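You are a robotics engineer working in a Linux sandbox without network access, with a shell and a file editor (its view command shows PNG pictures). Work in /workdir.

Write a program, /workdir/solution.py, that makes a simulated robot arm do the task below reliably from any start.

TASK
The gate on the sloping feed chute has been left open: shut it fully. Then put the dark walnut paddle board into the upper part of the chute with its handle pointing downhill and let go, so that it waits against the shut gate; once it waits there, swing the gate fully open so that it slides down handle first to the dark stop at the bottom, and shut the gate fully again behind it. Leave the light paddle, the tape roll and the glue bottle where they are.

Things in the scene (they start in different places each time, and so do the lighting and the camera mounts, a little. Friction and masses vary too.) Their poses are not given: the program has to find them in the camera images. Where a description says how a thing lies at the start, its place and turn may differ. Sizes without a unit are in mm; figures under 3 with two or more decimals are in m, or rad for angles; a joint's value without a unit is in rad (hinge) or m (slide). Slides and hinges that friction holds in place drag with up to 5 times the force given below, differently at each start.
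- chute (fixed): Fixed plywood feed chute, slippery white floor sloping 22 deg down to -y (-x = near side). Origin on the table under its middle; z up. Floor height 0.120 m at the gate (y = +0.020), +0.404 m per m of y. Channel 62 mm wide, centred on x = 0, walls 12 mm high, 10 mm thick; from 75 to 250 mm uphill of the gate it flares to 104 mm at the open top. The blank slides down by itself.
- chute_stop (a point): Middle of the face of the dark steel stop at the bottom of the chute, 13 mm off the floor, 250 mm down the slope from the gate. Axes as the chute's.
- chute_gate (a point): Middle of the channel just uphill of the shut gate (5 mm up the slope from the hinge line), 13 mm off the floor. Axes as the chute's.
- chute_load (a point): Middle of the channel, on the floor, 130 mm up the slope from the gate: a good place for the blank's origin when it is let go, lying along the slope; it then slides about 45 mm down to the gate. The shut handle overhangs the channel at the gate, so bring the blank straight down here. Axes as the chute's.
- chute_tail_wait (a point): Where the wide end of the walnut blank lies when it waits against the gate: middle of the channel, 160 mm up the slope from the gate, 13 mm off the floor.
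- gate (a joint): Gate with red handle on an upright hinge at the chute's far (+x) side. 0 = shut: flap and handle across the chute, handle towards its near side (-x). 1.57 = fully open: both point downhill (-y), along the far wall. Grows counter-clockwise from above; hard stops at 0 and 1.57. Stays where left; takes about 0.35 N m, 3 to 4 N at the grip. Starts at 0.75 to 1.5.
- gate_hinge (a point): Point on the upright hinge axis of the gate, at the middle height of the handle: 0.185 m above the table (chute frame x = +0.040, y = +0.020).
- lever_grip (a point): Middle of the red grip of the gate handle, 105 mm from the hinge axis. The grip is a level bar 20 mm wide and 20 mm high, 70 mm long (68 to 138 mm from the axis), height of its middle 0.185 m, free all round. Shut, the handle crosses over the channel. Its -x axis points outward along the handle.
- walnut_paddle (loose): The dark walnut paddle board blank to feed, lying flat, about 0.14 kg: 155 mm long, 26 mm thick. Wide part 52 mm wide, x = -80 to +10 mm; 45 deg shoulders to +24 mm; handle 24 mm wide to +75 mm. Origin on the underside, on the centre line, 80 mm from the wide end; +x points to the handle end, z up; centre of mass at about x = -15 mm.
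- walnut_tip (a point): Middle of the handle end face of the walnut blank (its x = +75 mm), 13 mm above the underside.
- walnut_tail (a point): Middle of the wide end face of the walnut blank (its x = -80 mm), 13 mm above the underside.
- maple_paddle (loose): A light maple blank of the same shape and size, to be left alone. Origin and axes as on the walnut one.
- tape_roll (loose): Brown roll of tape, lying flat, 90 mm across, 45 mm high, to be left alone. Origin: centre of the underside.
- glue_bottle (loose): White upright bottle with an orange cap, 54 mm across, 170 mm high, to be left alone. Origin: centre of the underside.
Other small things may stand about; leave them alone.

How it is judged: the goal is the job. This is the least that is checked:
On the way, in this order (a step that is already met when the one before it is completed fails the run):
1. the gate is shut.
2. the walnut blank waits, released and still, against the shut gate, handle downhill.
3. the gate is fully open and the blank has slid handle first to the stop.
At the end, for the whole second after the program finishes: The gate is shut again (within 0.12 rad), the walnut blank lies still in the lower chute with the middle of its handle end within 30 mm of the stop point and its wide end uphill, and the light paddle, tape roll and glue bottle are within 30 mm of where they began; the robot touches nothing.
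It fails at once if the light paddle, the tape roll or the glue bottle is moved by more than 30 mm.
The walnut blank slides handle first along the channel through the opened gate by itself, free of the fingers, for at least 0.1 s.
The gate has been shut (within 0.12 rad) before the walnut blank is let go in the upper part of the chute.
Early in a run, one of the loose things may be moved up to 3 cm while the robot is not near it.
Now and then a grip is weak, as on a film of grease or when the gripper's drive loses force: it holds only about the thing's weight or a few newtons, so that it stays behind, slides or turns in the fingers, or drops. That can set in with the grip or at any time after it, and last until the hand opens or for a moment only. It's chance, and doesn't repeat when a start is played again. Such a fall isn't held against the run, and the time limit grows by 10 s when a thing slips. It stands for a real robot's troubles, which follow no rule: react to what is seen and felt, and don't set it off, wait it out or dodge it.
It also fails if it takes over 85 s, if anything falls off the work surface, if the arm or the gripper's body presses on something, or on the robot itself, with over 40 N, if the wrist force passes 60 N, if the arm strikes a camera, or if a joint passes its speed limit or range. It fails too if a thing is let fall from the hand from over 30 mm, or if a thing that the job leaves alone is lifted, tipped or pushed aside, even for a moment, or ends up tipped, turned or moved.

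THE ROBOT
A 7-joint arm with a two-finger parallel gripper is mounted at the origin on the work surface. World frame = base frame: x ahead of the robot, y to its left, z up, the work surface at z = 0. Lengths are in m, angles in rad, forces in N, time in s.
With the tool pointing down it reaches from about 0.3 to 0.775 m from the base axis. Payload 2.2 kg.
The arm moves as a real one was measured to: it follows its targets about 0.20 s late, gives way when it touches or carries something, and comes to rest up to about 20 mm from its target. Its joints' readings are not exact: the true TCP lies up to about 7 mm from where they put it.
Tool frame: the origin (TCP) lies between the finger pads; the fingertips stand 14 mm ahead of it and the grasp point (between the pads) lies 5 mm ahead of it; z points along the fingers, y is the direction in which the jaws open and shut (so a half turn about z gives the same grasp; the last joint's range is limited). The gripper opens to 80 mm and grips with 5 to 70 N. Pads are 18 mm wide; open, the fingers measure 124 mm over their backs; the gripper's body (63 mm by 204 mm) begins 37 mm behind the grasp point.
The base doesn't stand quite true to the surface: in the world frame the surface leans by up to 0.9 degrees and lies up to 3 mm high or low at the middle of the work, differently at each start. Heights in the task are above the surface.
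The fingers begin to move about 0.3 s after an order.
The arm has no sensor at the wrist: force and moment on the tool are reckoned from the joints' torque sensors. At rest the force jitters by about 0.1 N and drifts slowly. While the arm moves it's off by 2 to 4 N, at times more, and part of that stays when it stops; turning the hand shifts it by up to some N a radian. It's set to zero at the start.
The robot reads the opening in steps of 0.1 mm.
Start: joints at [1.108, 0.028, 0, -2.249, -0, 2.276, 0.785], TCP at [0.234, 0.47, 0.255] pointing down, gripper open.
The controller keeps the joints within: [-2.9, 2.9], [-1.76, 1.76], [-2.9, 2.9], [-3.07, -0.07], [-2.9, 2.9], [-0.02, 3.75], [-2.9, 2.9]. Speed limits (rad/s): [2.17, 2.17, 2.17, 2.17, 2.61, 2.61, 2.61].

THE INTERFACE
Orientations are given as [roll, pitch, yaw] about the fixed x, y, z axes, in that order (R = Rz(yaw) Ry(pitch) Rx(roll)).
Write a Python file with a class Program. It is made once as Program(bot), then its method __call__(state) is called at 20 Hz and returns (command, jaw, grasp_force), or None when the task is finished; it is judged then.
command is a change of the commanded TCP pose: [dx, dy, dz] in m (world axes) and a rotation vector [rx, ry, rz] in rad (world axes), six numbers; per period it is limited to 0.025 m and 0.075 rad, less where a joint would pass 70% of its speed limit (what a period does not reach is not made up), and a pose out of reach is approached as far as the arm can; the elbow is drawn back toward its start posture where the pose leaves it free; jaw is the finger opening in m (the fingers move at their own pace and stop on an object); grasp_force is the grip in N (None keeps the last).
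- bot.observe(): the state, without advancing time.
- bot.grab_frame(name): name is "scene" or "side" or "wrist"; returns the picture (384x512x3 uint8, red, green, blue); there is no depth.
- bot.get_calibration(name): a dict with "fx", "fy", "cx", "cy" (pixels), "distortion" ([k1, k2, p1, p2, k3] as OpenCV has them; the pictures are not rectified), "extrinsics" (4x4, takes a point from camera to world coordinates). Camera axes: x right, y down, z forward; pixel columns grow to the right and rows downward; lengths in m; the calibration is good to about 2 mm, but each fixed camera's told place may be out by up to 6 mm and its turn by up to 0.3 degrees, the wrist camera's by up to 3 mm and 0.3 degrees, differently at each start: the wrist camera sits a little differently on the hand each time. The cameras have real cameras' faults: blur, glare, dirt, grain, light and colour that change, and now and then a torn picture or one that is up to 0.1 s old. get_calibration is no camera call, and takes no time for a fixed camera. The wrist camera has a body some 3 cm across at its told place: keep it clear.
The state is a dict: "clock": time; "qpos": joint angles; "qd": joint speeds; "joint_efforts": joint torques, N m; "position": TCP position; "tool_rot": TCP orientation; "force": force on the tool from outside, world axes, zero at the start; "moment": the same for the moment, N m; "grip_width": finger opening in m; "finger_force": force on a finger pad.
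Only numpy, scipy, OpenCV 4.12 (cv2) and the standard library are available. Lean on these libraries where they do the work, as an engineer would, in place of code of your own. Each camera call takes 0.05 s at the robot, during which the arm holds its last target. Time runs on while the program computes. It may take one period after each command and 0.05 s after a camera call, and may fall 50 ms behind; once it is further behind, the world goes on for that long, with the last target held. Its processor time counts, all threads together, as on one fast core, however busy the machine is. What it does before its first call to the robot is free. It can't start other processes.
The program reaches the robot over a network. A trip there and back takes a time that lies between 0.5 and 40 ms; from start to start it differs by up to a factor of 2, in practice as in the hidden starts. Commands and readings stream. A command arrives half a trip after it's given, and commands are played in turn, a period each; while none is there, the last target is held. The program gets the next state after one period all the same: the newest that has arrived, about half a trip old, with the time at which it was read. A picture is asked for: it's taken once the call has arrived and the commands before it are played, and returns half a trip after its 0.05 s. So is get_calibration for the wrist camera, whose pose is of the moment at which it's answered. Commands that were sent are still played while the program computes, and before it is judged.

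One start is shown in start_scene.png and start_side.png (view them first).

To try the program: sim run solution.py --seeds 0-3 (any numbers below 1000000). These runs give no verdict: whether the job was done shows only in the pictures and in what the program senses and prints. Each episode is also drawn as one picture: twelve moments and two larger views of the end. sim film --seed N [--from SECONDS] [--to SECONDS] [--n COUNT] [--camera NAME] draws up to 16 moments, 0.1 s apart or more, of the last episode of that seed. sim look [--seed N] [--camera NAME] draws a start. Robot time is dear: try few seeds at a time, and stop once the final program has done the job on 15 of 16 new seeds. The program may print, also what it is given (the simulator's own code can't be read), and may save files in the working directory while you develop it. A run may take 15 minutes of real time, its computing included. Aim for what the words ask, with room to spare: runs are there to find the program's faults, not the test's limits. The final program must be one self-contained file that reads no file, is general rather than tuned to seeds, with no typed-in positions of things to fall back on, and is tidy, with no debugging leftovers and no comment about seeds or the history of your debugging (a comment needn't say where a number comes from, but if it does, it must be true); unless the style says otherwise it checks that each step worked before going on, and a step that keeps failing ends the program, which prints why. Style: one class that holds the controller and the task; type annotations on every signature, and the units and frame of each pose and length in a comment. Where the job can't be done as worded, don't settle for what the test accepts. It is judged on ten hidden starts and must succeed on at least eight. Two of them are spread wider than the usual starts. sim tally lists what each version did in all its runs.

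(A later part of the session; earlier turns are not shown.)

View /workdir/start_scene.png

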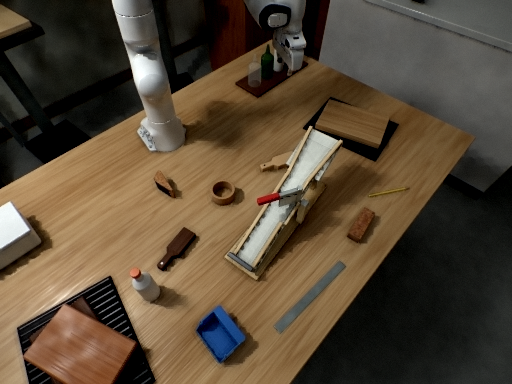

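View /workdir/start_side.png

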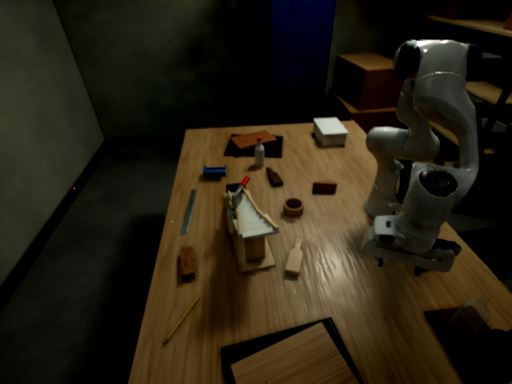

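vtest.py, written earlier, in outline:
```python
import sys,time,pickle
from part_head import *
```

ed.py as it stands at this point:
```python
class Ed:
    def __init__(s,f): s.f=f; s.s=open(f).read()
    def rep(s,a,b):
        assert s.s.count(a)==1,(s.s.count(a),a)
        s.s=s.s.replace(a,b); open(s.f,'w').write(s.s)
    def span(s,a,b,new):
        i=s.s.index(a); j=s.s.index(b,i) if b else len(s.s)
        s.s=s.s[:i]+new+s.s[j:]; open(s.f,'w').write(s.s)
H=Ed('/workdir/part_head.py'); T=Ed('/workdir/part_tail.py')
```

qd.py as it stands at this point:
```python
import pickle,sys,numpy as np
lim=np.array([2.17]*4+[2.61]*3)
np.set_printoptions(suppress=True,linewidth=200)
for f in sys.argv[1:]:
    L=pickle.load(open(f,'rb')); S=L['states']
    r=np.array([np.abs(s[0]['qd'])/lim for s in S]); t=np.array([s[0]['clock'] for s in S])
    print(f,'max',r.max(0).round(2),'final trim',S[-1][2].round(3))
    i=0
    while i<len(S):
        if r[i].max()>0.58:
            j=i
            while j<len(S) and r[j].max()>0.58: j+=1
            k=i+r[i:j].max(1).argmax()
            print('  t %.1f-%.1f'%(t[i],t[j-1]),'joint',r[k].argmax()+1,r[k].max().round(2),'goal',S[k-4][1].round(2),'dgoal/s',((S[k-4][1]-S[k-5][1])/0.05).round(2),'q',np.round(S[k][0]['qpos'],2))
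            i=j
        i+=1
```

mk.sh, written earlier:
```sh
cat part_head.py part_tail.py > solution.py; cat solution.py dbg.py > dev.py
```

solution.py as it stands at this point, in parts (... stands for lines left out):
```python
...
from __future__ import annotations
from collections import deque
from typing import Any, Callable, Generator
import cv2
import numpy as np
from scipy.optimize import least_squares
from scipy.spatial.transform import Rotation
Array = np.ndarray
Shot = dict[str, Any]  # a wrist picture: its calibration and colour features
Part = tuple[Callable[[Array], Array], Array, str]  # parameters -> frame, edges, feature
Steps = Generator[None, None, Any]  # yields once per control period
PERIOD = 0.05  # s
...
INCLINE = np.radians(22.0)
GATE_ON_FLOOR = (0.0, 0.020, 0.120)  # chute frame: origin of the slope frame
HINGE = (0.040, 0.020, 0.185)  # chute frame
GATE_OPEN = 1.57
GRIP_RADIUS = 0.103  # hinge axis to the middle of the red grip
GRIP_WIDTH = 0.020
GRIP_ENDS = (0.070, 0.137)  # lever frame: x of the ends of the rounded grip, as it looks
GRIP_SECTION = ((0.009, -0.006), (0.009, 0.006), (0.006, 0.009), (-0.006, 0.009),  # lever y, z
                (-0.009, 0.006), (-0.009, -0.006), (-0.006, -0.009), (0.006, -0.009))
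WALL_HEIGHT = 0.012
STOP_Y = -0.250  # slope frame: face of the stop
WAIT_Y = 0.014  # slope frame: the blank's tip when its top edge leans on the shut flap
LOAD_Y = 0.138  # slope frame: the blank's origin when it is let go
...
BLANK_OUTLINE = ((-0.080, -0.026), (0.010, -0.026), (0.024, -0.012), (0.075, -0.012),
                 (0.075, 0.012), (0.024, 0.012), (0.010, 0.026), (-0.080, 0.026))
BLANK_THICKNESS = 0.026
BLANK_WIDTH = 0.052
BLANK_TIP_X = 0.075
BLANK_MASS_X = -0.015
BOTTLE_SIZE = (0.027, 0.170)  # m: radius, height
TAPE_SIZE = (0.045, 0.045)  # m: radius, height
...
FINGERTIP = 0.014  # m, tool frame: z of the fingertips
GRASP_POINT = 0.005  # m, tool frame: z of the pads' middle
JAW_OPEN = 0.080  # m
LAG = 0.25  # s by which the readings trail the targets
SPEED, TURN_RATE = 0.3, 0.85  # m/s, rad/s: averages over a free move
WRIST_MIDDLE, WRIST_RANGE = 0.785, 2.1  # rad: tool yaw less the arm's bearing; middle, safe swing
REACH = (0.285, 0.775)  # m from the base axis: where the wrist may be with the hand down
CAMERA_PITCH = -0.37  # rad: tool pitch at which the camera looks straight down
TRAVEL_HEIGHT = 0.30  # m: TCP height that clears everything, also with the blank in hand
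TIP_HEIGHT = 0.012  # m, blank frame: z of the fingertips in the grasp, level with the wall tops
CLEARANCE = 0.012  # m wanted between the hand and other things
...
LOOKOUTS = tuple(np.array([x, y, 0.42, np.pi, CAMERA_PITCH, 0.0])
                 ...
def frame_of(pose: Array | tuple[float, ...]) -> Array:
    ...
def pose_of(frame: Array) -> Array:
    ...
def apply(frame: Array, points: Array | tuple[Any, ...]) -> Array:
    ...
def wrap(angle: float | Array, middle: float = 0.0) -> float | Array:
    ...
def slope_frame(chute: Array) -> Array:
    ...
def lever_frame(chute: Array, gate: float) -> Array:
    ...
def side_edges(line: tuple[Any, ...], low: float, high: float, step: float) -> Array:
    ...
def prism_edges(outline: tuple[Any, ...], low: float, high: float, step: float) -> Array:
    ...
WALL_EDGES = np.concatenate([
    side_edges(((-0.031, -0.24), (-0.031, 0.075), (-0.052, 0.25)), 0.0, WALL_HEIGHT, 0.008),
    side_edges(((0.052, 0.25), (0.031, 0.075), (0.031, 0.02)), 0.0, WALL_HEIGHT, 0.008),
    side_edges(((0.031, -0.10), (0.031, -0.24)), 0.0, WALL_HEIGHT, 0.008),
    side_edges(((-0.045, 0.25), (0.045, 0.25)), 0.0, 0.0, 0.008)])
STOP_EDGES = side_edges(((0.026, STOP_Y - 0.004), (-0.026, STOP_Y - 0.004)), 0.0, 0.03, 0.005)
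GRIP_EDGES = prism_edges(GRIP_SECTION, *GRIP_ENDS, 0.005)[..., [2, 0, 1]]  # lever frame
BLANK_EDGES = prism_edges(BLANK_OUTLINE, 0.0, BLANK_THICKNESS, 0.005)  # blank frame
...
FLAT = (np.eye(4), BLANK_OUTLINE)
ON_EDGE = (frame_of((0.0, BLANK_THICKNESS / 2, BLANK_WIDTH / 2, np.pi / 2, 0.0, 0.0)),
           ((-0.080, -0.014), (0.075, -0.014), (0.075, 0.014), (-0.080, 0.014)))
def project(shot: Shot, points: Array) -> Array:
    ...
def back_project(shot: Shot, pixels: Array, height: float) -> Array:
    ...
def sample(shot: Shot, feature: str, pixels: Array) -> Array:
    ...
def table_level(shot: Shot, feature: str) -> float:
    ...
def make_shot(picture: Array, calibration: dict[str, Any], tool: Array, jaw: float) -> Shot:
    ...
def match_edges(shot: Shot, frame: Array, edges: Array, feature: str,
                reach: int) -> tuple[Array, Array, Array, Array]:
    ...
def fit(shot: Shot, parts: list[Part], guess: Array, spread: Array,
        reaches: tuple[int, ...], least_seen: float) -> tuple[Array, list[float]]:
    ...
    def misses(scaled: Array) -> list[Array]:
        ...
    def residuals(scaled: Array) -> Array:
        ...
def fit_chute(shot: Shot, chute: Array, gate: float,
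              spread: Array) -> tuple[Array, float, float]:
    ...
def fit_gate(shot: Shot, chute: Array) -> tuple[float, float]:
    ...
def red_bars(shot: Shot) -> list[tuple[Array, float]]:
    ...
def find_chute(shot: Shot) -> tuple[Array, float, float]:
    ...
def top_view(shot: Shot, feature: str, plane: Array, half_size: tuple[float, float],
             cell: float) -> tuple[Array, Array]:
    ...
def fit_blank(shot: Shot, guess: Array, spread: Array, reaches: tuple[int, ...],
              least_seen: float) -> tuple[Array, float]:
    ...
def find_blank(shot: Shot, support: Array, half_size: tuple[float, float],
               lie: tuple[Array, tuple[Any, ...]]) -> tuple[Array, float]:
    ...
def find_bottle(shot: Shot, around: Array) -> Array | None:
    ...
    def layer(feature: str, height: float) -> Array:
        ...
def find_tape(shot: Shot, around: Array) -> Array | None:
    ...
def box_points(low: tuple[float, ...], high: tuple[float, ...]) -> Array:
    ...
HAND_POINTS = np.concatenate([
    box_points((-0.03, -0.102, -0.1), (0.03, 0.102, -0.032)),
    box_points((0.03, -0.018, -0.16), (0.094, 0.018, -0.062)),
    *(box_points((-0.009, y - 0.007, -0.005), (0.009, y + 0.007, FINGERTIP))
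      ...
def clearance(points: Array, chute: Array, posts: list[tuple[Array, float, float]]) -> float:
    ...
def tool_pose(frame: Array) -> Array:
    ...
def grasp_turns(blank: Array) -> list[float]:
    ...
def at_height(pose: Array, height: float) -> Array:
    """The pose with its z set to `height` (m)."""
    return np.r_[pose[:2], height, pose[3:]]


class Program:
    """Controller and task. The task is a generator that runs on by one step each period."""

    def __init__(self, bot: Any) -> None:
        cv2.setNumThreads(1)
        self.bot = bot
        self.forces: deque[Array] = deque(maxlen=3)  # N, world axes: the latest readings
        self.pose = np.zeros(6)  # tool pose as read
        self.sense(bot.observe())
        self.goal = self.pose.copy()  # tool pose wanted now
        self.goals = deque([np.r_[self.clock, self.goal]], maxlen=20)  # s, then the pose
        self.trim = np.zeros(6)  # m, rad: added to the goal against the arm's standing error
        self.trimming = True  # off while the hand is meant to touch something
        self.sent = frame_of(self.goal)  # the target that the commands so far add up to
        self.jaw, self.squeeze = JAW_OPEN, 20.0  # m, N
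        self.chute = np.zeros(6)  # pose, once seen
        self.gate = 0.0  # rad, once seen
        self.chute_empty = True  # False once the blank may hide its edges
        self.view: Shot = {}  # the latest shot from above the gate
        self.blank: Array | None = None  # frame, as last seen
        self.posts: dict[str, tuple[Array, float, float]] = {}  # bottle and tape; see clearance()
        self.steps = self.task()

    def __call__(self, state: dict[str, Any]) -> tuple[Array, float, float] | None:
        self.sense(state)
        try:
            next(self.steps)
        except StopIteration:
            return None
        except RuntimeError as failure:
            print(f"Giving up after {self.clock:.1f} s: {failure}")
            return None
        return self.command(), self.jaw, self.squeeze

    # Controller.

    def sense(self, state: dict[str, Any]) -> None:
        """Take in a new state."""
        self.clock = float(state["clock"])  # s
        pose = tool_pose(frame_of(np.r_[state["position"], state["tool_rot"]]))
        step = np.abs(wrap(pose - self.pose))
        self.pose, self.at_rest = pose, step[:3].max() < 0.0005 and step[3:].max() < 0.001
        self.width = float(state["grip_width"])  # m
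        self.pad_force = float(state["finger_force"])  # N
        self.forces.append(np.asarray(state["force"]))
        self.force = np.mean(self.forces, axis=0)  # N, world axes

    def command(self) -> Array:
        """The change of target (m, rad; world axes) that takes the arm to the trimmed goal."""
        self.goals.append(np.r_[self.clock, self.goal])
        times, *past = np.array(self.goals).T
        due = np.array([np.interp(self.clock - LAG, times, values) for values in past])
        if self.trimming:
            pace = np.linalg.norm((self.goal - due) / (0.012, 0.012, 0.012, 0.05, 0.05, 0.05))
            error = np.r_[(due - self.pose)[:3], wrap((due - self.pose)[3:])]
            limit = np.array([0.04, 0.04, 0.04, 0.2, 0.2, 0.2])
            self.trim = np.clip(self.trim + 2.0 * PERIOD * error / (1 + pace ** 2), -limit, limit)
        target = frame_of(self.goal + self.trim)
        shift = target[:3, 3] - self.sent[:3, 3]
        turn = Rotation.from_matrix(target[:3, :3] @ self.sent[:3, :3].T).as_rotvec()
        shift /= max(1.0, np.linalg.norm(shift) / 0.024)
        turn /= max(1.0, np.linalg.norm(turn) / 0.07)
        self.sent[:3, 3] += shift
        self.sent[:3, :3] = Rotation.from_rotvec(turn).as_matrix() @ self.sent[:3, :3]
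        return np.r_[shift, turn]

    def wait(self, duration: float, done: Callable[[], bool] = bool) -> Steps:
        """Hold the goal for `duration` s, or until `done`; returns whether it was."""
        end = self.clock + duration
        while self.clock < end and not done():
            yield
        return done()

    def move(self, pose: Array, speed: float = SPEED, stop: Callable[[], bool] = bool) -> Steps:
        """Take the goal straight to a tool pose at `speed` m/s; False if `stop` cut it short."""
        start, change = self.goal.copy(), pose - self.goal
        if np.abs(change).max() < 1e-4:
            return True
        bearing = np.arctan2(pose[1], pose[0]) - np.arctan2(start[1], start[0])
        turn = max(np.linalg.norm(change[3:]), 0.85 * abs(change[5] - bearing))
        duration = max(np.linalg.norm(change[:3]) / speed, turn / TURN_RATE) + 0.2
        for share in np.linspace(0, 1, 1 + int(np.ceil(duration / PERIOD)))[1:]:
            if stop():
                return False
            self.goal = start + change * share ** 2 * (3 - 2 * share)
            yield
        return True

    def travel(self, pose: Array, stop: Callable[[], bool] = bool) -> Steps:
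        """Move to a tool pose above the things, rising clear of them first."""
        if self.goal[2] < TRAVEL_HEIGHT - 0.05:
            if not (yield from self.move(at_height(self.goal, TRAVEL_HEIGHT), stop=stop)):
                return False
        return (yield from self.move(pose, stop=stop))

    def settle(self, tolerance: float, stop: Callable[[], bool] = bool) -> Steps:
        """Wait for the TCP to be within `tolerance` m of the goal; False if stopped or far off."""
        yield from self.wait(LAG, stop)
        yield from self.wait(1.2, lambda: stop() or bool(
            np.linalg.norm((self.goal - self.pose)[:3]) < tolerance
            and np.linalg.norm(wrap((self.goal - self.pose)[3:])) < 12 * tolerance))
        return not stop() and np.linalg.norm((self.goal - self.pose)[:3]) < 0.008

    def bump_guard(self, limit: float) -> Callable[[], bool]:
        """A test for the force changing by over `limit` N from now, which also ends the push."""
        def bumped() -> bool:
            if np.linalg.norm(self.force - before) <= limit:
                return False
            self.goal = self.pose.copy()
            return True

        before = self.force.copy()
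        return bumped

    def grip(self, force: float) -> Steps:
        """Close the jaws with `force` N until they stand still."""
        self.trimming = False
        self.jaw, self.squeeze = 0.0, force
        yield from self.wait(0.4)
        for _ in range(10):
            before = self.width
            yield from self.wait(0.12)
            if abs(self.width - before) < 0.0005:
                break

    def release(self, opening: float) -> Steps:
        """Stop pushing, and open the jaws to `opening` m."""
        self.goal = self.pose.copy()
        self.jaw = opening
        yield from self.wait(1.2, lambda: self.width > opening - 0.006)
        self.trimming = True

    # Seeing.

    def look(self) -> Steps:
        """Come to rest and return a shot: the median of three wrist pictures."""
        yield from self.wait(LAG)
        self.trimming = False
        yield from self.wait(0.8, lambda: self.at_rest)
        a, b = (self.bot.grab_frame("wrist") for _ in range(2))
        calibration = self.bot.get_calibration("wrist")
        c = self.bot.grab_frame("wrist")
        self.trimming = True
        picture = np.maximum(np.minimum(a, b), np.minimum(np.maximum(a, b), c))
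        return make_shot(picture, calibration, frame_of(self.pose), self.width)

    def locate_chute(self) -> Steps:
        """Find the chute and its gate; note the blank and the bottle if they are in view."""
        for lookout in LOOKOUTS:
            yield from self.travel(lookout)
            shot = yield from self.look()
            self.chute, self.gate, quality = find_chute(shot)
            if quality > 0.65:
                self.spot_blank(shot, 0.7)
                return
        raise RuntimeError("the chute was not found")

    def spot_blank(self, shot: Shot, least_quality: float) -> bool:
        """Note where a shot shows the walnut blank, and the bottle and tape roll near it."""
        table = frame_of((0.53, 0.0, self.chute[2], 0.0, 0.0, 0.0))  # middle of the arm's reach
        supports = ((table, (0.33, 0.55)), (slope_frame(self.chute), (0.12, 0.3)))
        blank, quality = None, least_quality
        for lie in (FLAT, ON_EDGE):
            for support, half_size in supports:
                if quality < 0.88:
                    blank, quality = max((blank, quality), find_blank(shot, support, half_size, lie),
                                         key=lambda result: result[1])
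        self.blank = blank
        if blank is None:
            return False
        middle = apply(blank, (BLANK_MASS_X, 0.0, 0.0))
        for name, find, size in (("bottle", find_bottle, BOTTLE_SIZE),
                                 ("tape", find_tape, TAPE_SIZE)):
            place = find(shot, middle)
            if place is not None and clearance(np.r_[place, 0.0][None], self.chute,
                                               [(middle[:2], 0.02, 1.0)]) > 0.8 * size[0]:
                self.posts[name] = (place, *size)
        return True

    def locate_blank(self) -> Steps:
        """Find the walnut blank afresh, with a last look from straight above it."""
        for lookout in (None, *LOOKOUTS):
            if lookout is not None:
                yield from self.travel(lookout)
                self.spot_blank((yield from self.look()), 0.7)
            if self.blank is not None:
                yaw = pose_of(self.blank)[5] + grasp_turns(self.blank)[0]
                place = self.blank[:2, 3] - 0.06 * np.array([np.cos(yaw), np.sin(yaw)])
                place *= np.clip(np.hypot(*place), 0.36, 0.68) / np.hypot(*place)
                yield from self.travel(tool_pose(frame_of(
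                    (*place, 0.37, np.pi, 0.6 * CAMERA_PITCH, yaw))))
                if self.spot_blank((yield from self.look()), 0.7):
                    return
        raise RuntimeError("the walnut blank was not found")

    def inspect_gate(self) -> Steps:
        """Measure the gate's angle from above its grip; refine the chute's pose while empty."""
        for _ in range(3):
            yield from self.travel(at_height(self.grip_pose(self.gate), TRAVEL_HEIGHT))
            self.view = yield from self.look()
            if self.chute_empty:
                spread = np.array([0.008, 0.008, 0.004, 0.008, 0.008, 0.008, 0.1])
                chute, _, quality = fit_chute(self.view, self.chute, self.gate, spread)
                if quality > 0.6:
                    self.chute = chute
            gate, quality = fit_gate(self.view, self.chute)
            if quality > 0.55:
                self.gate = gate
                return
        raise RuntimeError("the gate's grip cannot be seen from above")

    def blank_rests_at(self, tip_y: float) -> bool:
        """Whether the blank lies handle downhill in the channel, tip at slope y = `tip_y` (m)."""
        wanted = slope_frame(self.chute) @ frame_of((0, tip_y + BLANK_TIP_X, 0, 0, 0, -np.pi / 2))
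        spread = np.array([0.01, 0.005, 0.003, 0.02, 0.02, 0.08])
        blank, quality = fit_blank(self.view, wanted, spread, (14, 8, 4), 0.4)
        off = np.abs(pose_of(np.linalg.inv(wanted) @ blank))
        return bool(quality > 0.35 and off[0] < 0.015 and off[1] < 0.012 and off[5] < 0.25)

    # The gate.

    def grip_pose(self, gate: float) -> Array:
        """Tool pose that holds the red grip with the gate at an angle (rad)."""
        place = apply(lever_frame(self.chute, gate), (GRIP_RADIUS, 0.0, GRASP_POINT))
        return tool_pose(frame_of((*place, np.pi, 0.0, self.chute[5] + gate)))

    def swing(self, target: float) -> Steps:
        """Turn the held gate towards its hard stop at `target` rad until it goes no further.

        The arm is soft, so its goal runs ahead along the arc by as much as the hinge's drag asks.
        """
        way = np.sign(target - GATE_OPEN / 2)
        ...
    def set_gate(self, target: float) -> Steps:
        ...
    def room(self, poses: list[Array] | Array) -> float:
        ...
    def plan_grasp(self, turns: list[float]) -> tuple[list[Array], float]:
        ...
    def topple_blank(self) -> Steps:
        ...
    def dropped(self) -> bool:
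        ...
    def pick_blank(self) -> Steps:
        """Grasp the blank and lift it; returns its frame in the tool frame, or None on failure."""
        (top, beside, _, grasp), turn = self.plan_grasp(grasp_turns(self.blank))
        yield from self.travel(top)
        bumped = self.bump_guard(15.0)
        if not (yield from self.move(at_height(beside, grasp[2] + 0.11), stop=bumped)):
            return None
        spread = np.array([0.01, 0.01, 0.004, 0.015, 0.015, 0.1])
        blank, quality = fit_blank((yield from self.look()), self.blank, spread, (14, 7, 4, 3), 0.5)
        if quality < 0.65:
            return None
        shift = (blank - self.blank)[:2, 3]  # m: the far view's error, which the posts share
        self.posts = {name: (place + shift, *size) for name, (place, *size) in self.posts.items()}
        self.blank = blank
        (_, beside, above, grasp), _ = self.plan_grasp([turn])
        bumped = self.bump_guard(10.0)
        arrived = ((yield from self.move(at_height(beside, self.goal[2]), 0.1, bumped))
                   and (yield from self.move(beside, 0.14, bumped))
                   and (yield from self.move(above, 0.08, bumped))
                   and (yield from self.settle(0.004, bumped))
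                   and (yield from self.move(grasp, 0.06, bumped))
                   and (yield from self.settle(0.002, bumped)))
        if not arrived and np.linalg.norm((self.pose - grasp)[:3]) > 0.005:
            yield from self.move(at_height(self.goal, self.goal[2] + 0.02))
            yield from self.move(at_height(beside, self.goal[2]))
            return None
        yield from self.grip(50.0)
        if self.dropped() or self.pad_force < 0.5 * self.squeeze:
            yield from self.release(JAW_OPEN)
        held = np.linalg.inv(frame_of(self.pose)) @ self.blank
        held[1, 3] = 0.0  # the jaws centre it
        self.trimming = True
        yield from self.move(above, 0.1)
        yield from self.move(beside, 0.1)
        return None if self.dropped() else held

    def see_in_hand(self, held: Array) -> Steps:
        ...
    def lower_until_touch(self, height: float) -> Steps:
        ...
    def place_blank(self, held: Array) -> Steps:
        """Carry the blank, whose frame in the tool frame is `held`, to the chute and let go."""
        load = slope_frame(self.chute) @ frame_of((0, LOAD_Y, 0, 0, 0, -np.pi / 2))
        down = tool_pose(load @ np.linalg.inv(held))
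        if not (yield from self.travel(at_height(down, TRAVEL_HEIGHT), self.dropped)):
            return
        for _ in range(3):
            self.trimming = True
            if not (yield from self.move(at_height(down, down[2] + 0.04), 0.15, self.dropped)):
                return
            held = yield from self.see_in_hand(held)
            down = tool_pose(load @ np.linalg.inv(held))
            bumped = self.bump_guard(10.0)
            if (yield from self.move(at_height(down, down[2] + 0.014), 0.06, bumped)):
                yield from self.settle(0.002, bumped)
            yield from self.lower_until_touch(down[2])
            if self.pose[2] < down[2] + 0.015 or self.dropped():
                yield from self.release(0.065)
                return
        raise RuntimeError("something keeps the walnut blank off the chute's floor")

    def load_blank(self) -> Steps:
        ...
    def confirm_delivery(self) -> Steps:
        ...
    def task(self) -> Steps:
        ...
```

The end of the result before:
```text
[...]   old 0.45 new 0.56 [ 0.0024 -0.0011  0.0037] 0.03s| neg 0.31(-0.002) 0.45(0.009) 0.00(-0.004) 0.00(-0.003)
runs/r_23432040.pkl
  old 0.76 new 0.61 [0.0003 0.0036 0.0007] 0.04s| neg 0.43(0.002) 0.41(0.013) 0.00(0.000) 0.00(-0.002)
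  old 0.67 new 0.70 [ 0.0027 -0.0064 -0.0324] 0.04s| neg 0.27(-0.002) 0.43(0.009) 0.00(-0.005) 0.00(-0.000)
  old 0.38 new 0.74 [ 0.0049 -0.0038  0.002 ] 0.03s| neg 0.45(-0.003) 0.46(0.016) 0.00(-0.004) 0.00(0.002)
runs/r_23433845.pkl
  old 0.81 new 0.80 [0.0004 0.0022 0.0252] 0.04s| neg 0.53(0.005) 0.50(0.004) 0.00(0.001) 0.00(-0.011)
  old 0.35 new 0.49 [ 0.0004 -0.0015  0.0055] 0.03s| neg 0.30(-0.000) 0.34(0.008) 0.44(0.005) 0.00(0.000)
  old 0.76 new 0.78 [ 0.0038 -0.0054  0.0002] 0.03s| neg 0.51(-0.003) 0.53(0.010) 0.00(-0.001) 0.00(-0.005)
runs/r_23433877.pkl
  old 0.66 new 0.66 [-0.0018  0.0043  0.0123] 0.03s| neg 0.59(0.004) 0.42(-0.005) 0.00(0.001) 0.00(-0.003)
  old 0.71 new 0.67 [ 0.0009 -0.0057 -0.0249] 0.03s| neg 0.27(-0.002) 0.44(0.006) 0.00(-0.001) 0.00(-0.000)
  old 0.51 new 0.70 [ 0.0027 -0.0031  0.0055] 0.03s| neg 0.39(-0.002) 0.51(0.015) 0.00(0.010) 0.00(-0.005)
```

```bash
cd /workdir && cat > rest2.py <<'E'
from vtest import *
import glob
def in_channel(shot,chute,dbg=None):
    cell=0.004
    plane=slope_frame(chute)@frame_of((0,0,0.8*BLANK_THICKNESS,0,0,0))
    dark,cells=top_view(shot,"dark",plane,(0.028,0.26),cell)
    red,_=top_view(shot,"red",plane,(0.028,0.26),cell)
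    dark=np.where(red-table_level(shot,"red")<0.25,dark,np.nan)
    light,deep=np.nanpercentile(dark,(20,90))
    vote=np.nan_to_num(np.clip(2*(dark-light)/(deep-light)-1,-1,1))
    if dbg is not None: dbg.append(np.uint8(127+127*vote))
    x,y=cells[...,0],cells[...,1]
    res=[]
    for way in (-1,1):
        best=(-9,0)
        for m in np.arange(-0.2,0.2,0.004):
            along=way*(y-m)
            half=np.interp(along,(0.010,0.024),(0.026,0.012))
            inside=(np.abs(x)<half)&(along>-0.08)&(along<0.075)
            best=max(best,(vote[inside].sum()/inside.sum(),m+way*0.075))
        res.append(best)
    return res,deep-light
out=[]
for f in sorted(glob.glob('runs/*.pkl')+glob.glob('old/r_22[46]*.pkl')):
    L=pickle.load(open(f,'rb')); ch=L['chute']
    print(f)
    for i,y in ((2,0),(-3,WAIT_Y),(-2,STOP_Y),(-1,STOP_Y)):
        t,im,c,tool,j=L['shots'][i]; v=make_shot(im,c,tool,j)
        r,k=in_channel(v,ch,out); print('  ',i,'down %.2f at %.3f | up %.2f | contrast %.2f'%(r[0][0],r[0][1]-y,r[1][0],k))
cv2.imwrite('m1.png',cv2.resize(np.hstack([np.pad(o,((0,0),(1,1))) for o in out]),None,fx=2.3,fy=4,interpolation=cv2.INTER_NEAREST))
E
python3 rest2.py
```

View /workdir/m1.png

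```text
old/r_22446926.pkl
   2 down -0.24 at -0.115 | up -0.03 | contrast 0.46
   -3 down 0.88 at -0.269 | up 0.77 | contrast 0.85
   -2 down 0.87 at -0.009 | up 0.76 | contrast 0.85
   -1 down 0.87 at 0.007 | up 0.78 | contrast 0.93
old/r_22653611.pkl
   2 down 0.09 at -0.139 | up 0.09 | contrast 0.29
   -3 down 0.63 at -0.009 | up 0.60 | contrast 0.64
   -2 down 0.87 at -0.005 | up 0.75 | contrast 0.83
   -1 down 0.84 at 0.015 | up 0.79 | contrast 0.75
old/r_22657134.pkl
   2 down -0.06 at -0.275 | up 0.25 | contrast 0.47
   -3 down 0.80 at 0.003 | up 0.67 | contrast 0.73
   -2 down 0.77 at -0.001 | up 0.73 | contrast 0.94
   -1 down 0.78 at -0.005 | up 0.80 | contrast 0.99
old/r_22666992.pkl
   2 down -0.37 at 0.121 | up -0.13 | contrast 0.10
   -3 down 0.79 at -0.273 | up 0.74 | contrast 0.59
   -2 down 0.70 at 0.007 | up 0.68 | contrast 0.54
   -1 down 0.78 at -0.009 | up 0.73 | contrast 0.59
old/r_22672946.pkl
   2 down -0.18 at 0.121 | up -0.11 | contrast 0.46
   -3 down 0.66 at 0.003 | up 0.50 | contrast 0.80
   -2 down 0.47 at 0.019 | up 0.56 | contrast 0.90
   -1 down 0.75 at 0.015 | up 0.69 | contrast 0.71
runs/r_23387040.pkl
   2 down -0.07 at 0.121 | up -0.13 | contrast 0.43
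   -3 down 0.71 at 0.003 | up 0.53 | contrast 0.98
   -2 down 0.59 at 0.015 | up 0.59 | contrast 0.98
   -1 down 0.84 at 0.015 | up 0.69 | contrast 0.77
runs/r_23387122.pkl
   2 down 0.16 at -0.135 | up 0.08 | contrast 0.33
   -3 down 0.75 at 0.003 | up 0.61 | contrast 0.75
   -2 down 0.90 at -0.009 | up 0.79 | contrast 0.87
   -1 down 0.85 at 0.015 | up 0.78 | contrast 0.88
runs/r_23387137.pkl
   2 down -0.15 at 0.121 | up -0.09 | contrast 0.41
   -3 down 0.84 at -0.001 | up 0.68 | contrast 0.77
   -2 down 0.78 at 0.011 | up 0.69 | contrast 0.76
   -1 down 0.87 at 0.011 | up 0.80 | contrast 0.80
runs/r_23387140.pkl
   2 down -0.33 at 0.121 | up -0.09 | contrast 0.17
   -3 down 0.56 at -0.001 | up 0.57 | contrast 0.51
   -2 down 0.80 at 0.011 | up 0.68 | contrast 0.66
   -1 down 0.86 at 0.015 | up 0.70 | contrast 0.60
runs/r_23431925.pkl
   2 down -0.28 at -0.099 | up 0.00 | contrast 0.39
   -3 down 0.61 at 0.003 | up 0.58 | contrast 0.82
   -2 down 0.68 at 0.007 | up 0.59 | contrast 1.00
   -1 down 0.87 at 0.015 | up 0.78 | contrast 0.87
runs/r_23432040.pkl
   2 down -0.28 at -0.275 | up 0.07 | contrast 0.42
   -3 down 0.78 at -0.001 | up 0.75 | contrast 0.86
   -2 down 0.62 at -0.005 | up 0.67 | contrast 0.91
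   -1 down 0.85 at 0.007 | up 0.80 | contrast 0.99
runs/r_23433845.pkl
   2 down -0.04 at -0.071 | up -0.05 | contrast 0.36
   -3 down 0.75 at -0.001 | up 0.70 | contrast 0.71
   -2 down 0.65 at 0.015 | up 0.51 | contrast 0.64
   -1 down 0.82 at 0.011 | up 0.71 | contrast 0.76
runs/r_23433877.pkl
   2 down -0.45 at -0.099 | up -0.05 | contrast 0.30
   -3 down 0.84 at 0.003 | up 0.70 | contrast 0.79
   -2 down 0.72 at 0.011 | up 0.65 | contrast 0.86
   -1 down 0.89 at 0.007 | up 0.81 | contrast 0.93
```

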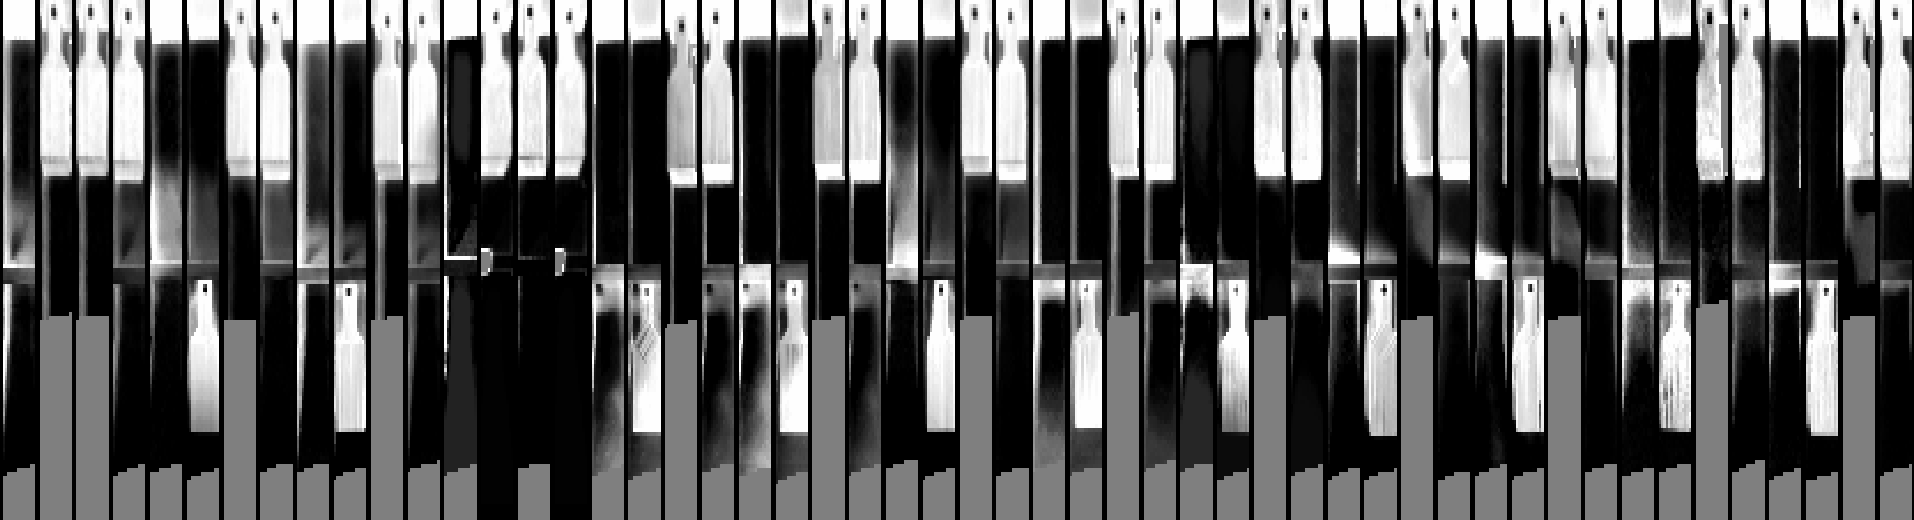

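```bash
cd /workdir && python3 - <<'E'
from ed import *
T.span('    def blank_rests_at','    # The gate.','''    def blank_rests_at(self, tip_y: float) -> bool:
        """Whether the blank lies handle downhill in the channel, tip at slope y = `tip_y` (m).

        That must explain the view, and about as well as the blank turned round or further uphill.
        """
        def quality(uphill: float, yaw: float) -> float:
            """Best fit across the channel, `uphill` m from there; `yaw` in rad, slope frame."""
            guesses = [slope @ frame_of((x, tip_y + BLANK_TIP_X + uphill, 0, 0, 0, yaw))
                       for x in (-0.006, 0.0, 0.006)]
            return max(fit_blank(self.view, guess, spread, (7, 4, 3), 0.4)[1] for guess in guesses)

        slope, spread = slope_frame(self.chute), np.array([0.008, 0.004, 0.002, 0.01, 0.01, 0.03])
        rival = max(quality(0.005, np.pi / 2), quality(0.03, -np.pi / 2), quality(0.06, -np.pi / 2))
        return quality(0.0, -np.pi / 2) > max(0.35, rival - 0.1)

''')
T.rep('''        self.width = float(state["grip_width"])  # m
''','''        # Share of the usual pace: a nearly straight wrist must turn its joints fast to tilt.
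        self.ease = float(np.clip(np.sin(state["qpos"][5]) / 0.6, 0.4, 1.0))
        self.width = float(state["grip_width"])  # m
''')
T.rep('''        for share in np.linspace(0, 1, 1 + int(np.ceil(duration / PERIOD)))[1:]:
            if stop():
                return False
''','''        share = 0.0
        while share < 1.0:
            if stop():
                return False
            share = min(share + self.ease * PERIOD / duration, 1.0)
''')
T.rep("limit = np.array([0.04, 0.04, 0.04, 0.2, 0.2, 0.2])","limit = np.array([0.05, 0.05, 0.05, 0.4, 0.4, 0.4])")
T.rep('''        yield from self.grip(50.0)
        if self.dropped() or self.pad_force < 0.5 * self.squeeze:
            yield from self.release(JAW_OPEN)
''','''        for _ in range(3):
            yield from self.grip(50.0)
            if not self.dropped() and self.pad_force > 0.5 * self.squeeze:
                break
            yield from self.release(JAW_OPEN)
''')
E
sh mk.sh; cat force.py; sed -n 10,60p runs/r_23433845.txt | cut -c1-190
```

```text
# forced drops
import random as _r
_pb=Program.place_blank
def _pb2(self,held):
    self._n=getattr(self,'_n',0)+1
    if self._n<=_NDROP: self._drop=self.clock+_r.Random(_t.time()).uniform(0.8,3.4)
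    yield from _pb(self,held)
    self._drop=None
Program.place_blank=_pb2
_c=Program.__call__
def _c2(self,st):
    r=_c(self,st)
    d=getattr(self,'_drop',None)
    if r is not None and d is not None and d<self.clock<d+0.2:
        _say('FORCED DROP at',self.pose); return r[0],0.07,r[2]
    return r
Program.__call__=_c2
_sg=Program.set_gate
def _sg2(self,t):
    if t>1: raise RuntimeError('test over: loaded')
    yield from _sg(self,t)
Program.set_gate=_sg2
_NDROP=2
10.0 < swing  w 0.0201 f [  0.5 -11.2  -2.1] err [-0.     -0.033  -0.0004 -0.0139  0.0207  0.0595] gate 0.0
10.0 > release 0.046
10.6 < release  w 0.0434 f [-0.6  1.  -0.1] err [ 0.0001 -0.0005  0.     -0.0042 -0.      0.013 ] gate 0.0
12.1 shot 2
12.1   chute [ 0.588   0.027   0.0004 -0.0078  0.0025  0.1262] -0.0136 0.9219
12.1   gate -0.0075 0.8889
15.6 shot 3
15.6   blank [ 0.4797 -0.1119 -0.0009  0.     -0.0002 -0.8926] 0.99 d [ 0.0013 -0.0015 -0.0013  0.     -0.0002 -0.0199]
15.6 > pick_blank
15.6 plan [-0.0541  0.      0.0254 -3.1416  0.3     3.1416] side [-0.0298 -0.0038] {'tape': [0.362, 0.034]}
18.4 shot 4
18.4   blank [ 0.4813 -0.0978 -0.0049  0.0079 -0.0078 -0.8755] 0.93 d [-0.01    0.0102 -0.004   0.0079 -0.0076  0.0171]
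18.4 plan [-0.05   -0.0025  0.028   2.9616  0.      3.1416] side [-0.0298 -0.0038] {'tape': [0.364, 0.048]}
22.0 > grip 50.0
23.0 < grip  w 0.052 f [ 0.8 -0.1  1. ] err [ 0.0009 -0.0017 -0.0018  0.0054 -0.0046  0.0209] gate -0.0075
23.0 > release 0.08
23.6 < release  w 0.0759 f [2.5 2.2 2. ] err [ 0.004   0.0011 -0.     -0.0039  0.005   0.0207] gate -0.0075
24.6 < pick_blank  w 0.08 f [0.5 0.1 1.1] err [ 0.018   0.0014 -0.0061 -0.0042 -0.0073  0.0073] gate -0.0075
27.1 shot 5
27.1   blank [ 0.483  -0.109  -0.0006  0.     -0.0005 -0.8305] 0.96 d [-0.0021 -0.0009 -0.0011  0.     -0.0005  0.0422]
27.1 > pick_blank
27.1 plan [-0.0541  0.      0.0254  3.1416  0.3     3.1416] side [-0.0298 -0.0038] {'tape': [0.359, 0.034]}
29.9 shot 6
29.9   blank [ 0.4838 -0.0945 -0.0044  0.0072 -0.0059 -0.8132] 0.92 d [-0.0101  0.0104 -0.0037  0.0072 -0.0054  0.0172]
29.9 plan [-0.05   -0.0025  0.028   2.9616  0.     -3.1416] side [-0.0298 -0.0038] {'tape': [0.36, 0.049]}
34.8 > grip 50.0
35.8 < grip  w 0.052 f [-0.5  0.2  0.3] err [ 0.0014 -0.001  -0.0011 -0.0001  0.0011  0.0079] gate -0.0075
35.8 > release 0.08
36.4 < release  w 0.0759 f [0.2 0.1 0.3] err [ 0.0001 -0.     -0.      0.0009  0.0022  0.0084] gate -0.0075
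37.4 < pick_blank  w 0.08 f [ 1.4 -0.7  0.3] err [ 0.0163  0.0008 -0.0049 -0.0057  0.0041  0.0057] gate -0.0075
39.8 shot 7
39.8   blank [ 0.4839 -0.1046 -0.0006  0.     -0.0005 -0.8059] 0.97 d [-0.001  -0.0006 -0.001   0.     -0.0005  0.0668]
39.8 > pick_blank
39.8 plan [-0.0541  0.      0.0254  3.1416  0.3     3.1416] side [-0.0298 -0.0038] {'tape': [0.361, 0.036]}
42.6 shot 8
42.6   blank [ 0.4847 -0.0902 -0.0046  0.0074 -0.0084 -0.7776] 0.91 d [-0.0098  0.0105 -0.004   0.0074 -0.0078  0.0283]
42.6 plan [-0.05   -0.0025  0.028   2.9616  0.      3.1416] side [-0.0298 -0.0038] {'tape': [0.362, 0.051]}
48.7 > grip 50.0
49.5 < grip  w 0.0532 f [ 0.4 -1.   2.4] err [ 0.0008 -0.0004 -0.0006  0.0105  0.0637  0.0042] gate -0.0075
50.5 < pick_blank [-0.0473  0.      0.0304  2.9714 -0.062  -3.1263] w 0.0532 f [ 0.7  0.9 -0.3] err [ 0.02    0.0029 -0.005   0.0047  0.0662  0.0012] gate -0.0075
50.5 > place_blank
53.5 > see_in_hand
54.4 shot 9
54.4   blank [ 0.567   0.1681  0.1977 -0.0501  0.2948 -1.4546] 0.92 d [ 0.0013 -0.0038 -0.002   0.0042  0.0159 -0.0102]
54.4 < see_in_hand [-0.0485  0.      0.0318  2.9748 -0.0759 -3.1135] w 0.0532 f [ 0.9  2.5 -1.2] err [ 0.0019 -0.0018 -0.0147  0.0482  0.0964  0.0056] gate -0.0075
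58.0 > release 0.065
58.4 < release  w 0.0622 f [-0.2  1.  -0.4] err [-0.      0.0008  0.0008  0.0047  0.0636  0.0269] gate -0.0075
58.4 < place_blank  w 0.0622 f [-0.2  1.  -0.4] err [-0.      0.0008  0.0008  0.0047  0.0636  0.0269] gate -0.0075
61.9 shot 10
61.9   gate 0.0015 0.8889
61.9   blank [ 0.577   0.132   0.1482 -0.007   0.3807 -1.4157] 0.81 d [ 0.0001  0.0019 -0.0051 -0.0153  0.0046  0.0278]
```

```bash
cd /workdir && mv runs/* old/ && sim run dev.py --seeds 206 && python3 qd.py runs/*.pkl; cat runs/*.txt | cut -c1-170 | tail -75 | grep -v "  blank"
```

```text
seed 206: ran (55.03 s, 1.12 s of it while the program computed)
  peaks (forces smoothed over 0.04 s; joint_speed as a share of its limit): {'wrist_N': 20.58, 'joint_speed': 0.6}
  printed:
    Done after 53.4 s.
    /workdir/runs/r_23743986
seed 206 drawn, picture: /workdir/pics/film_29_206.png
1 run
runs/r_23743986.pkl max [0.3  0.38 0.2  0.6  0.46 0.45 0.57] final trim [ 0.001 -0.002  0.004 -0.005  0.003 -0.   ]
  t 16.5-16.6 joint 4 0.6 goal [ 0.44 -0.1   0.32  3.14  0.13  2.25] dgoal/s [-0.15  0.14 -0.13 -0.    0.93  0.01] q [-0.15 -0.17 -0.07 -2.28 -0.07  2.12 -1.68]
12.0 shot 2
12.0   chute [ 0.5879  0.027  -0.0001 -0.0097  0.0025  0.1265] -0.0114 0.9219
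12.0   gate -0.0044 0.8889
15.4 shot 3
15.4 > pick_blank
15.4 plan [-0.0541 -0.      0.0254  3.1416  0.3    -3.1416] side [-0.0298 -0.0038] {'tape': [0.362, 0.038]}
18.2 shot 4
18.2 plan [-0.0541 -0.      0.0254  3.1416  0.3     3.1416] side [-0.0298 -0.0038] {'tape': [0.364, 0.052]}
25.2 > grip 50.0
26.0 < grip  w 0.0518 f [-0.   1.2  0.9] err [ 0.001  -0.0001 -0.0011  0.0014  0.0029  0.0017] gate -0.0044
28.5 < pick_blank [-0.0438  0.      0.0391 -3.1407 -0.3029 -3.1402] w 0.0518 f [ 0.5 -1.3 -0.7] err [ 0.0012 -0.0013  0.0006  0.0127 -0.0017  0.0097] gate -0.0044
28.5 > place_blank
32.5 > see_in_hand
33.0 shot 5
33.0 < see_in_hand [-0.0414  0.      0.0377 -3.1323 -0.3099 -3.1312] w 0.0518 f [ 0.9  0.  -1. ] err [ 0.0009 -0.      0.0013  0.0115  0.0108  0.0014] gate -0.0044
35.1 > release 0.065
35.5 < release  w 0.0602 f [-6.4 -2.5  3.3] err [-0.0036  0.0007 -0.0011  0.007   0.0003 -0.0007] gate -0.0044
35.5 < place_blank  w 0.0602 f [-6.4 -2.5  3.3] err [-0.0036  0.0007 -0.0011  0.007   0.0003 -0.0007] gate -0.0044
38.9 shot 6
38.9   gate -0.0005 0.8889
41.0 > grip 40.0
41.8 < grip  w 0.0199 f [-5.8  0.5  5.4] err [-0.0028  0.0016  0.0011 -0.0077 -0.0031 -0.0039] gate -0.0005
41.8 > swing 1.57
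44.4 < swing  w 0.0204 f [-17.1   0.3   4.8] err [-0.0295 -0.0013  0.0017  0.0481 -0.0259 -0.0507] gate 1.5495
44.4 > release 0.046
45.0 < release  w 0.0437 f [0.5 2.2 2.3] err [-0.0003 -0.0001 -0.0004  0.0089 -0.0059 -0.0031] gate 1.5495
46.1 shot 7
46.1   gate 1.5601 0.8889
47.6 > grip 40.0
48.4 < grip  w 0.02 f [-2.4 -1.1  3.4] err [-0.0016  0.0005  0.0004  0.0121 -0.0108 -0.0004] gate 1.5601
48.4 > swing 0.0
51.1 < swing  w 0.0203 f [-0.8 -9.4 -0. ] err [-0.0042 -0.0254 -0.0003 -0.015   0.0284  0.0473] gate 0.0
51.1 > release 0.046
51.7 < release  w 0.0434 f [ 1.1 -0.   0.8] err [ 0.     -0.0003 -0.0001 -0.0045 -0.0001  0.0029] gate 0.0
53.4 shot 8
53.4   gate -0.0046 0.8889
```

```bash
cd /workdir && mv runs/* old/ && sim run drop.py --seeds 124,5,127 ; for f in runs/*.txt; do echo == $f; grep -E "DROP|topple|plan|< pick|< place|< grip" $f | awk '!/DROP/ || !(p~/DROP/) {print} {p=$0}' | cut -c1-170; done; python3 qd.py runs/*.pkl | grep max
```

View /workdir/pics/film_29_206.png

```text
seed 124: ran (47.58 s, 1.33 s of it while the program computed)
  peaks (forces smoothed over 0.04 s; joint_speed as a share of its limit): {'wrist_N': 21.24, 'joint_speed': 0.47}
  printed:
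    Giving up after 45.9 s: test over: loaded
    /workdir/runs/r_23820616
seed 5: ran (63.22 s, 2.34 s of it while the program computed)
  peaks (forces smoothed over 0.04 s; joint_speed as a share of its limit): {'wrist_N': 13.81, 'joint_speed': 0.69}
  printed:
    Giving up after 61.5 s: test over: loaded
    /workdir/runs/r_23820614
seed 127: ran (64.84 s, 1.13 s of it while the program computed)
  peaks (forces smoothed over 0.04 s; joint_speed as a share of its limit): {'wrist_N': 14.92, 'joint_speed': 0.59}
  printed:
    Giving up after 63.2 s: test over: loaded
    /workdir/runs/r_23820660
seed 5 drawn, picture: /workdir/pics/film_32_5.png
seed 124 drawn, picture: /workdir/pics/film_32_124.png
seed 127 drawn, picture: /workdir/pics/film_32_127.png
3 run
== runs/r_23820614.txt
7.3 < grip  w 0.02 f [-1.7  0.3  2.2] err [ 0.0013  0.0058 -0.0007  0.0156  0.0074  0.0086] gate 0.7905
13.7 plan [-0.015  -0.      0.026  -3.1416  0.     -3.1416] side [0. 0.] {}
15.9 plan [-0.015  -0.      0.026   3.1416  0.      3.1416] side [0. 0.] {}
19.9 < grip  w 0.0518 f [ 1.9 -1.   3. ] err [ 0.001   0.0006 -0.0007 -0.0053  0.0005  0.0048] gate -0.0075
20.8 < pick_blank [-0.0161  0.      0.0253  3.1363 -0.0005 -3.1368] w 0.0518 f [ 1.1 -1.5 -1.2] err [ 0.0071  0.0045 -0.0128 -0.0059 -0.0172 -0.0041] gate -0.0075
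21.7 FORCED DROP at [ 0.4311  0.3255  0.1401  3.1285 -0.0123  0.7546]
22.1 < place_blank  w 0.0611 f [ 1.5 -0.8  1.1] err [ 0.0043  0.001  -0.0225 -0.018  -0.007  -0.0211] gate -0.0075
29.2 plan [-0.002  -0.      0.026   3.1416  0.      3.1416] side [0. 0.] {'tape': [0.436, 0.378]}
31.5 plan [-0.002  -0.      0.026   3.1416  0.     -3.1416] side [0. 0.] {'tape': [0.431, 0.38]}
35.9 < grip  w 0.0517 f [ 2.  -1.   0.4] err [ 0.0009  0.0006 -0.0008 -0.0029  0.0001  0.0025] gate -0.007
36.8 < pick_blank [-0.0031  0.      0.0252  3.1387 -0.0001 -3.139 ] w 0.0517 f [ 2.1 -0.8 -1.6] err [ 0.0067  0.0044 -0.0136 -0.0041 -0.0172  0.0024] gate -0.007
38.1 FORCED DROP at [ 0.4278  0.308   0.2825  3.1244 -0.0205  0.619 ]
38.5 < place_blank  w 0.0609 f [ 0.3 -0.8  0. ] err [-0.0409  0.0371  0.0049 -0.0151  0.069  -0.1226] gate -0.007
43.8 plan [-0.015  -0.      0.026   3.1416  0.      3.1416] side [0. 0.] {'tape': [0.415, 0.006]}
45.9 plan [-0.015   0.      0.026   3.1416  0.      3.1416] side [0. 0.] {'tape': [0.409, 0.011]}
50.1 < grip  w 0.0517 f [-0.5 -2.   0.6] err [ 0.0009  0.0006 -0.0007 -0.001   0.0004  0.0008] gate -0.0081
51.1 < pick_blank [-0.016   0.      0.0253  3.1406 -0.0004 -3.1408] w 0.0517 f [ 2.6 -1.7 -1.5] err [ 0.0076  0.0039 -0.0107 -0.0074 -0.0147  0.0007] gate -0.0081
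58.0 < place_blank  w 0.0609 f [ 0.4 -2.3  1.1] err [ 0.0003  0.0004  0.0003 -0.0032 -0.0029  0.0029] gate -0.0081
== runs/r_23820616.txt
8.0 < grip  w 0.0199 f [-2.2  3.1  2.1] err [0.0001 0.0017 0.0001 0.0106 0.0071 0.0089] gate 0.7936
15.2 plan [-0.0541  0.      0.0254  3.1416  0.3     3.1416] side [-0.0562 -0.0211] {'tape': [0.398, 0.025]}
18.0 plan [-0.0541  0.      0.0254  3.1416  0.3     3.1416] side [-0.0281 -0.0105] {'tape': [0.394, 0.03]}
22.6 < grip  w 0.0518 f [-1.   1.1 -1.1] err [ 0.001   0.0016 -0.0005  0.0005  0.0039 -0.0063] gate 0.0027
24.0 < pick_blank  w 0.0004 f [-1.2  1.7  0.2] err [ 0.0087  0.0049 -0.0021  0.0095 -0.004   0.0186] gate 0.0027
26.6 plan [-0.0541 -0.0014  0.0266  3.0416  0.3     3.1416] side [-0.0562 -0.0211] {'tape': [0.397, 0.026]}
29.4 plan [-0.0541  0.      0.0254  3.1416  0.3     3.1416] side [-0.0562 -0.0211] {'tape': [0.392, 0.032]}
34.3 < grip  w 0.0518 f [-3.   2.1  1.8] err [ 0.0007  0.001  -0.0001  0.0038  0.0071 -0.0054] gate 0.0027
36.1 < pick_blank [-0.0445  0.      0.0406 -3.1359 -0.3071  3.1347] w 0.0518 f [-1.6  3.9 -2.9] err [ 0.0044  0.0027 -0.0012  0.0249  0.0049  0.0123] gate 0.0027
42.6 < place_blank  w 0.0612 f [-2.  -1.5  3.9] err [-0.0023  0.0025 -0.0025  0.0039 -0.0081 -0.0013] gate 0.0027
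== runs/r_23820660.txt
8.5 < grip  w 0.02 f [-2.8 -0.9  1.9] err [ 0.0013 -0.0005 -0.0004  0.0128 -0.0039  0.0149] gate 1.4024
16.2 plan [-0.03    0.      0.026  -3.1416  0.     -3.1416] side [-0.0596  0.0071] {'tape': [0.378, 0.002]}
18.6 plan [-0.015   0.      0.026   3.1416  0.      3.1416] side [-0.0596  0.0071] {'tape': [0.376, 0.009]}
24.5 < grip  w 0.0518 f [ 1.  -2.2 -1.5] err [ 0.0009 -0.0003 -0.0004  0.0053  0.0001 -0.0004] gate 0.0001
26.7 < pick_blank  w 0.0004 f [ 1.3 -1.3 -0.5] err [ 0.0027 -0.0013  0.0006  0.014   0.003   0.0171] gate 0.0001
29.4 plan [-0.0191  0.      0.0254 -3.1416  0.3    -3.1416] side [-0.0596  0.0071] {'tape': [0.377, 0.003]}
32.0 plan [-0.03    0.      0.026  -3.1416  0.     -3.1416] side [-0.0596  0.0071] {'tape': [0.377, 0.009]}
37.9 < grip  w 0.0518 f [-0.  -2.5 -0.1] err [ 0.0009 -0.0004 -0.0003  0.0061 -0.0004 -0.0007] gate 0.0001
40.0 < pick_blank [-0.0297  0.      0.0257 -3.1355  0.0004  3.1409] w 0.0518 f [ 0.4 -0.6 -2.1] err [ 0.0045 -0.0008 -0.0004  0.0156  0.005   0.0188] gate 0.0001
41.0 FORCED DROP at [0.4602 0.1908 0.1869 3.1229 0.0026 1.5151]
41.5 < place_blank  w 0.0617 f [-0.7 -1.1  1. ] err [-0.0123  0.0068  0.002  -0.0294  0.0268  0.0021] gate 0.0001
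47.3 plan [-0.015  -0.      0.026  -3.1416  0.     -3.1416] side [-0.0298  0.0035] {'tape': [0.377, 0.001]}
49.6 plan [-0.015   0.      0.026   3.1416  0.      3.1416] side [-0.0298  0.0035] {'tape': [0.375, 0.007]}
55.1 < grip  w 0.0517 f [0.3 0.2 0.2] err [ 0.0011 -0.0005 -0.0005  0.0006  0.0044  0.003 ] gate -0.0023
57.1 < pick_blank [-0.0147  0.      0.0256 -3.1409 -0.0044 -3.1385] w 0.0517 f [ 0.5 -0.4 -1.1] err [ 0.0035 -0.0029  0.0002  0.0177  0.0081  0.0144] gate -0.0023
59.7 FORCED DROP at [ 0.6125  0.0371  0.3005  3.1282 -0.3522  1.4238]
60.2 < place_blank  w 0.0617 f [ 1.4 -0.9  0.5] err [-0.0053  0.0035  0.0256  0.0182  0.0047 -0.0104] gate -0.0023
runs/r_23820614.pkl max [0.3  0.52 0.17 0.35 0.34 0.3  0.68] final trim [-0.004 -0.004  0.006 -0.01   0.006 -0.016]
runs/r_23820616.pkl max [0.3  0.39 0.4  0.39 0.32 0.36 0.47] final trim [-0.003 -0.004  0.006 -0.014  0.001 -0.007]
runs/r_23820660.pkl max [0.3  0.36 0.24 0.38 0.34 0.33 0.6 ] final trim [-0.001 -0.002  0.008 -0.011  0.001 -0.012]
```

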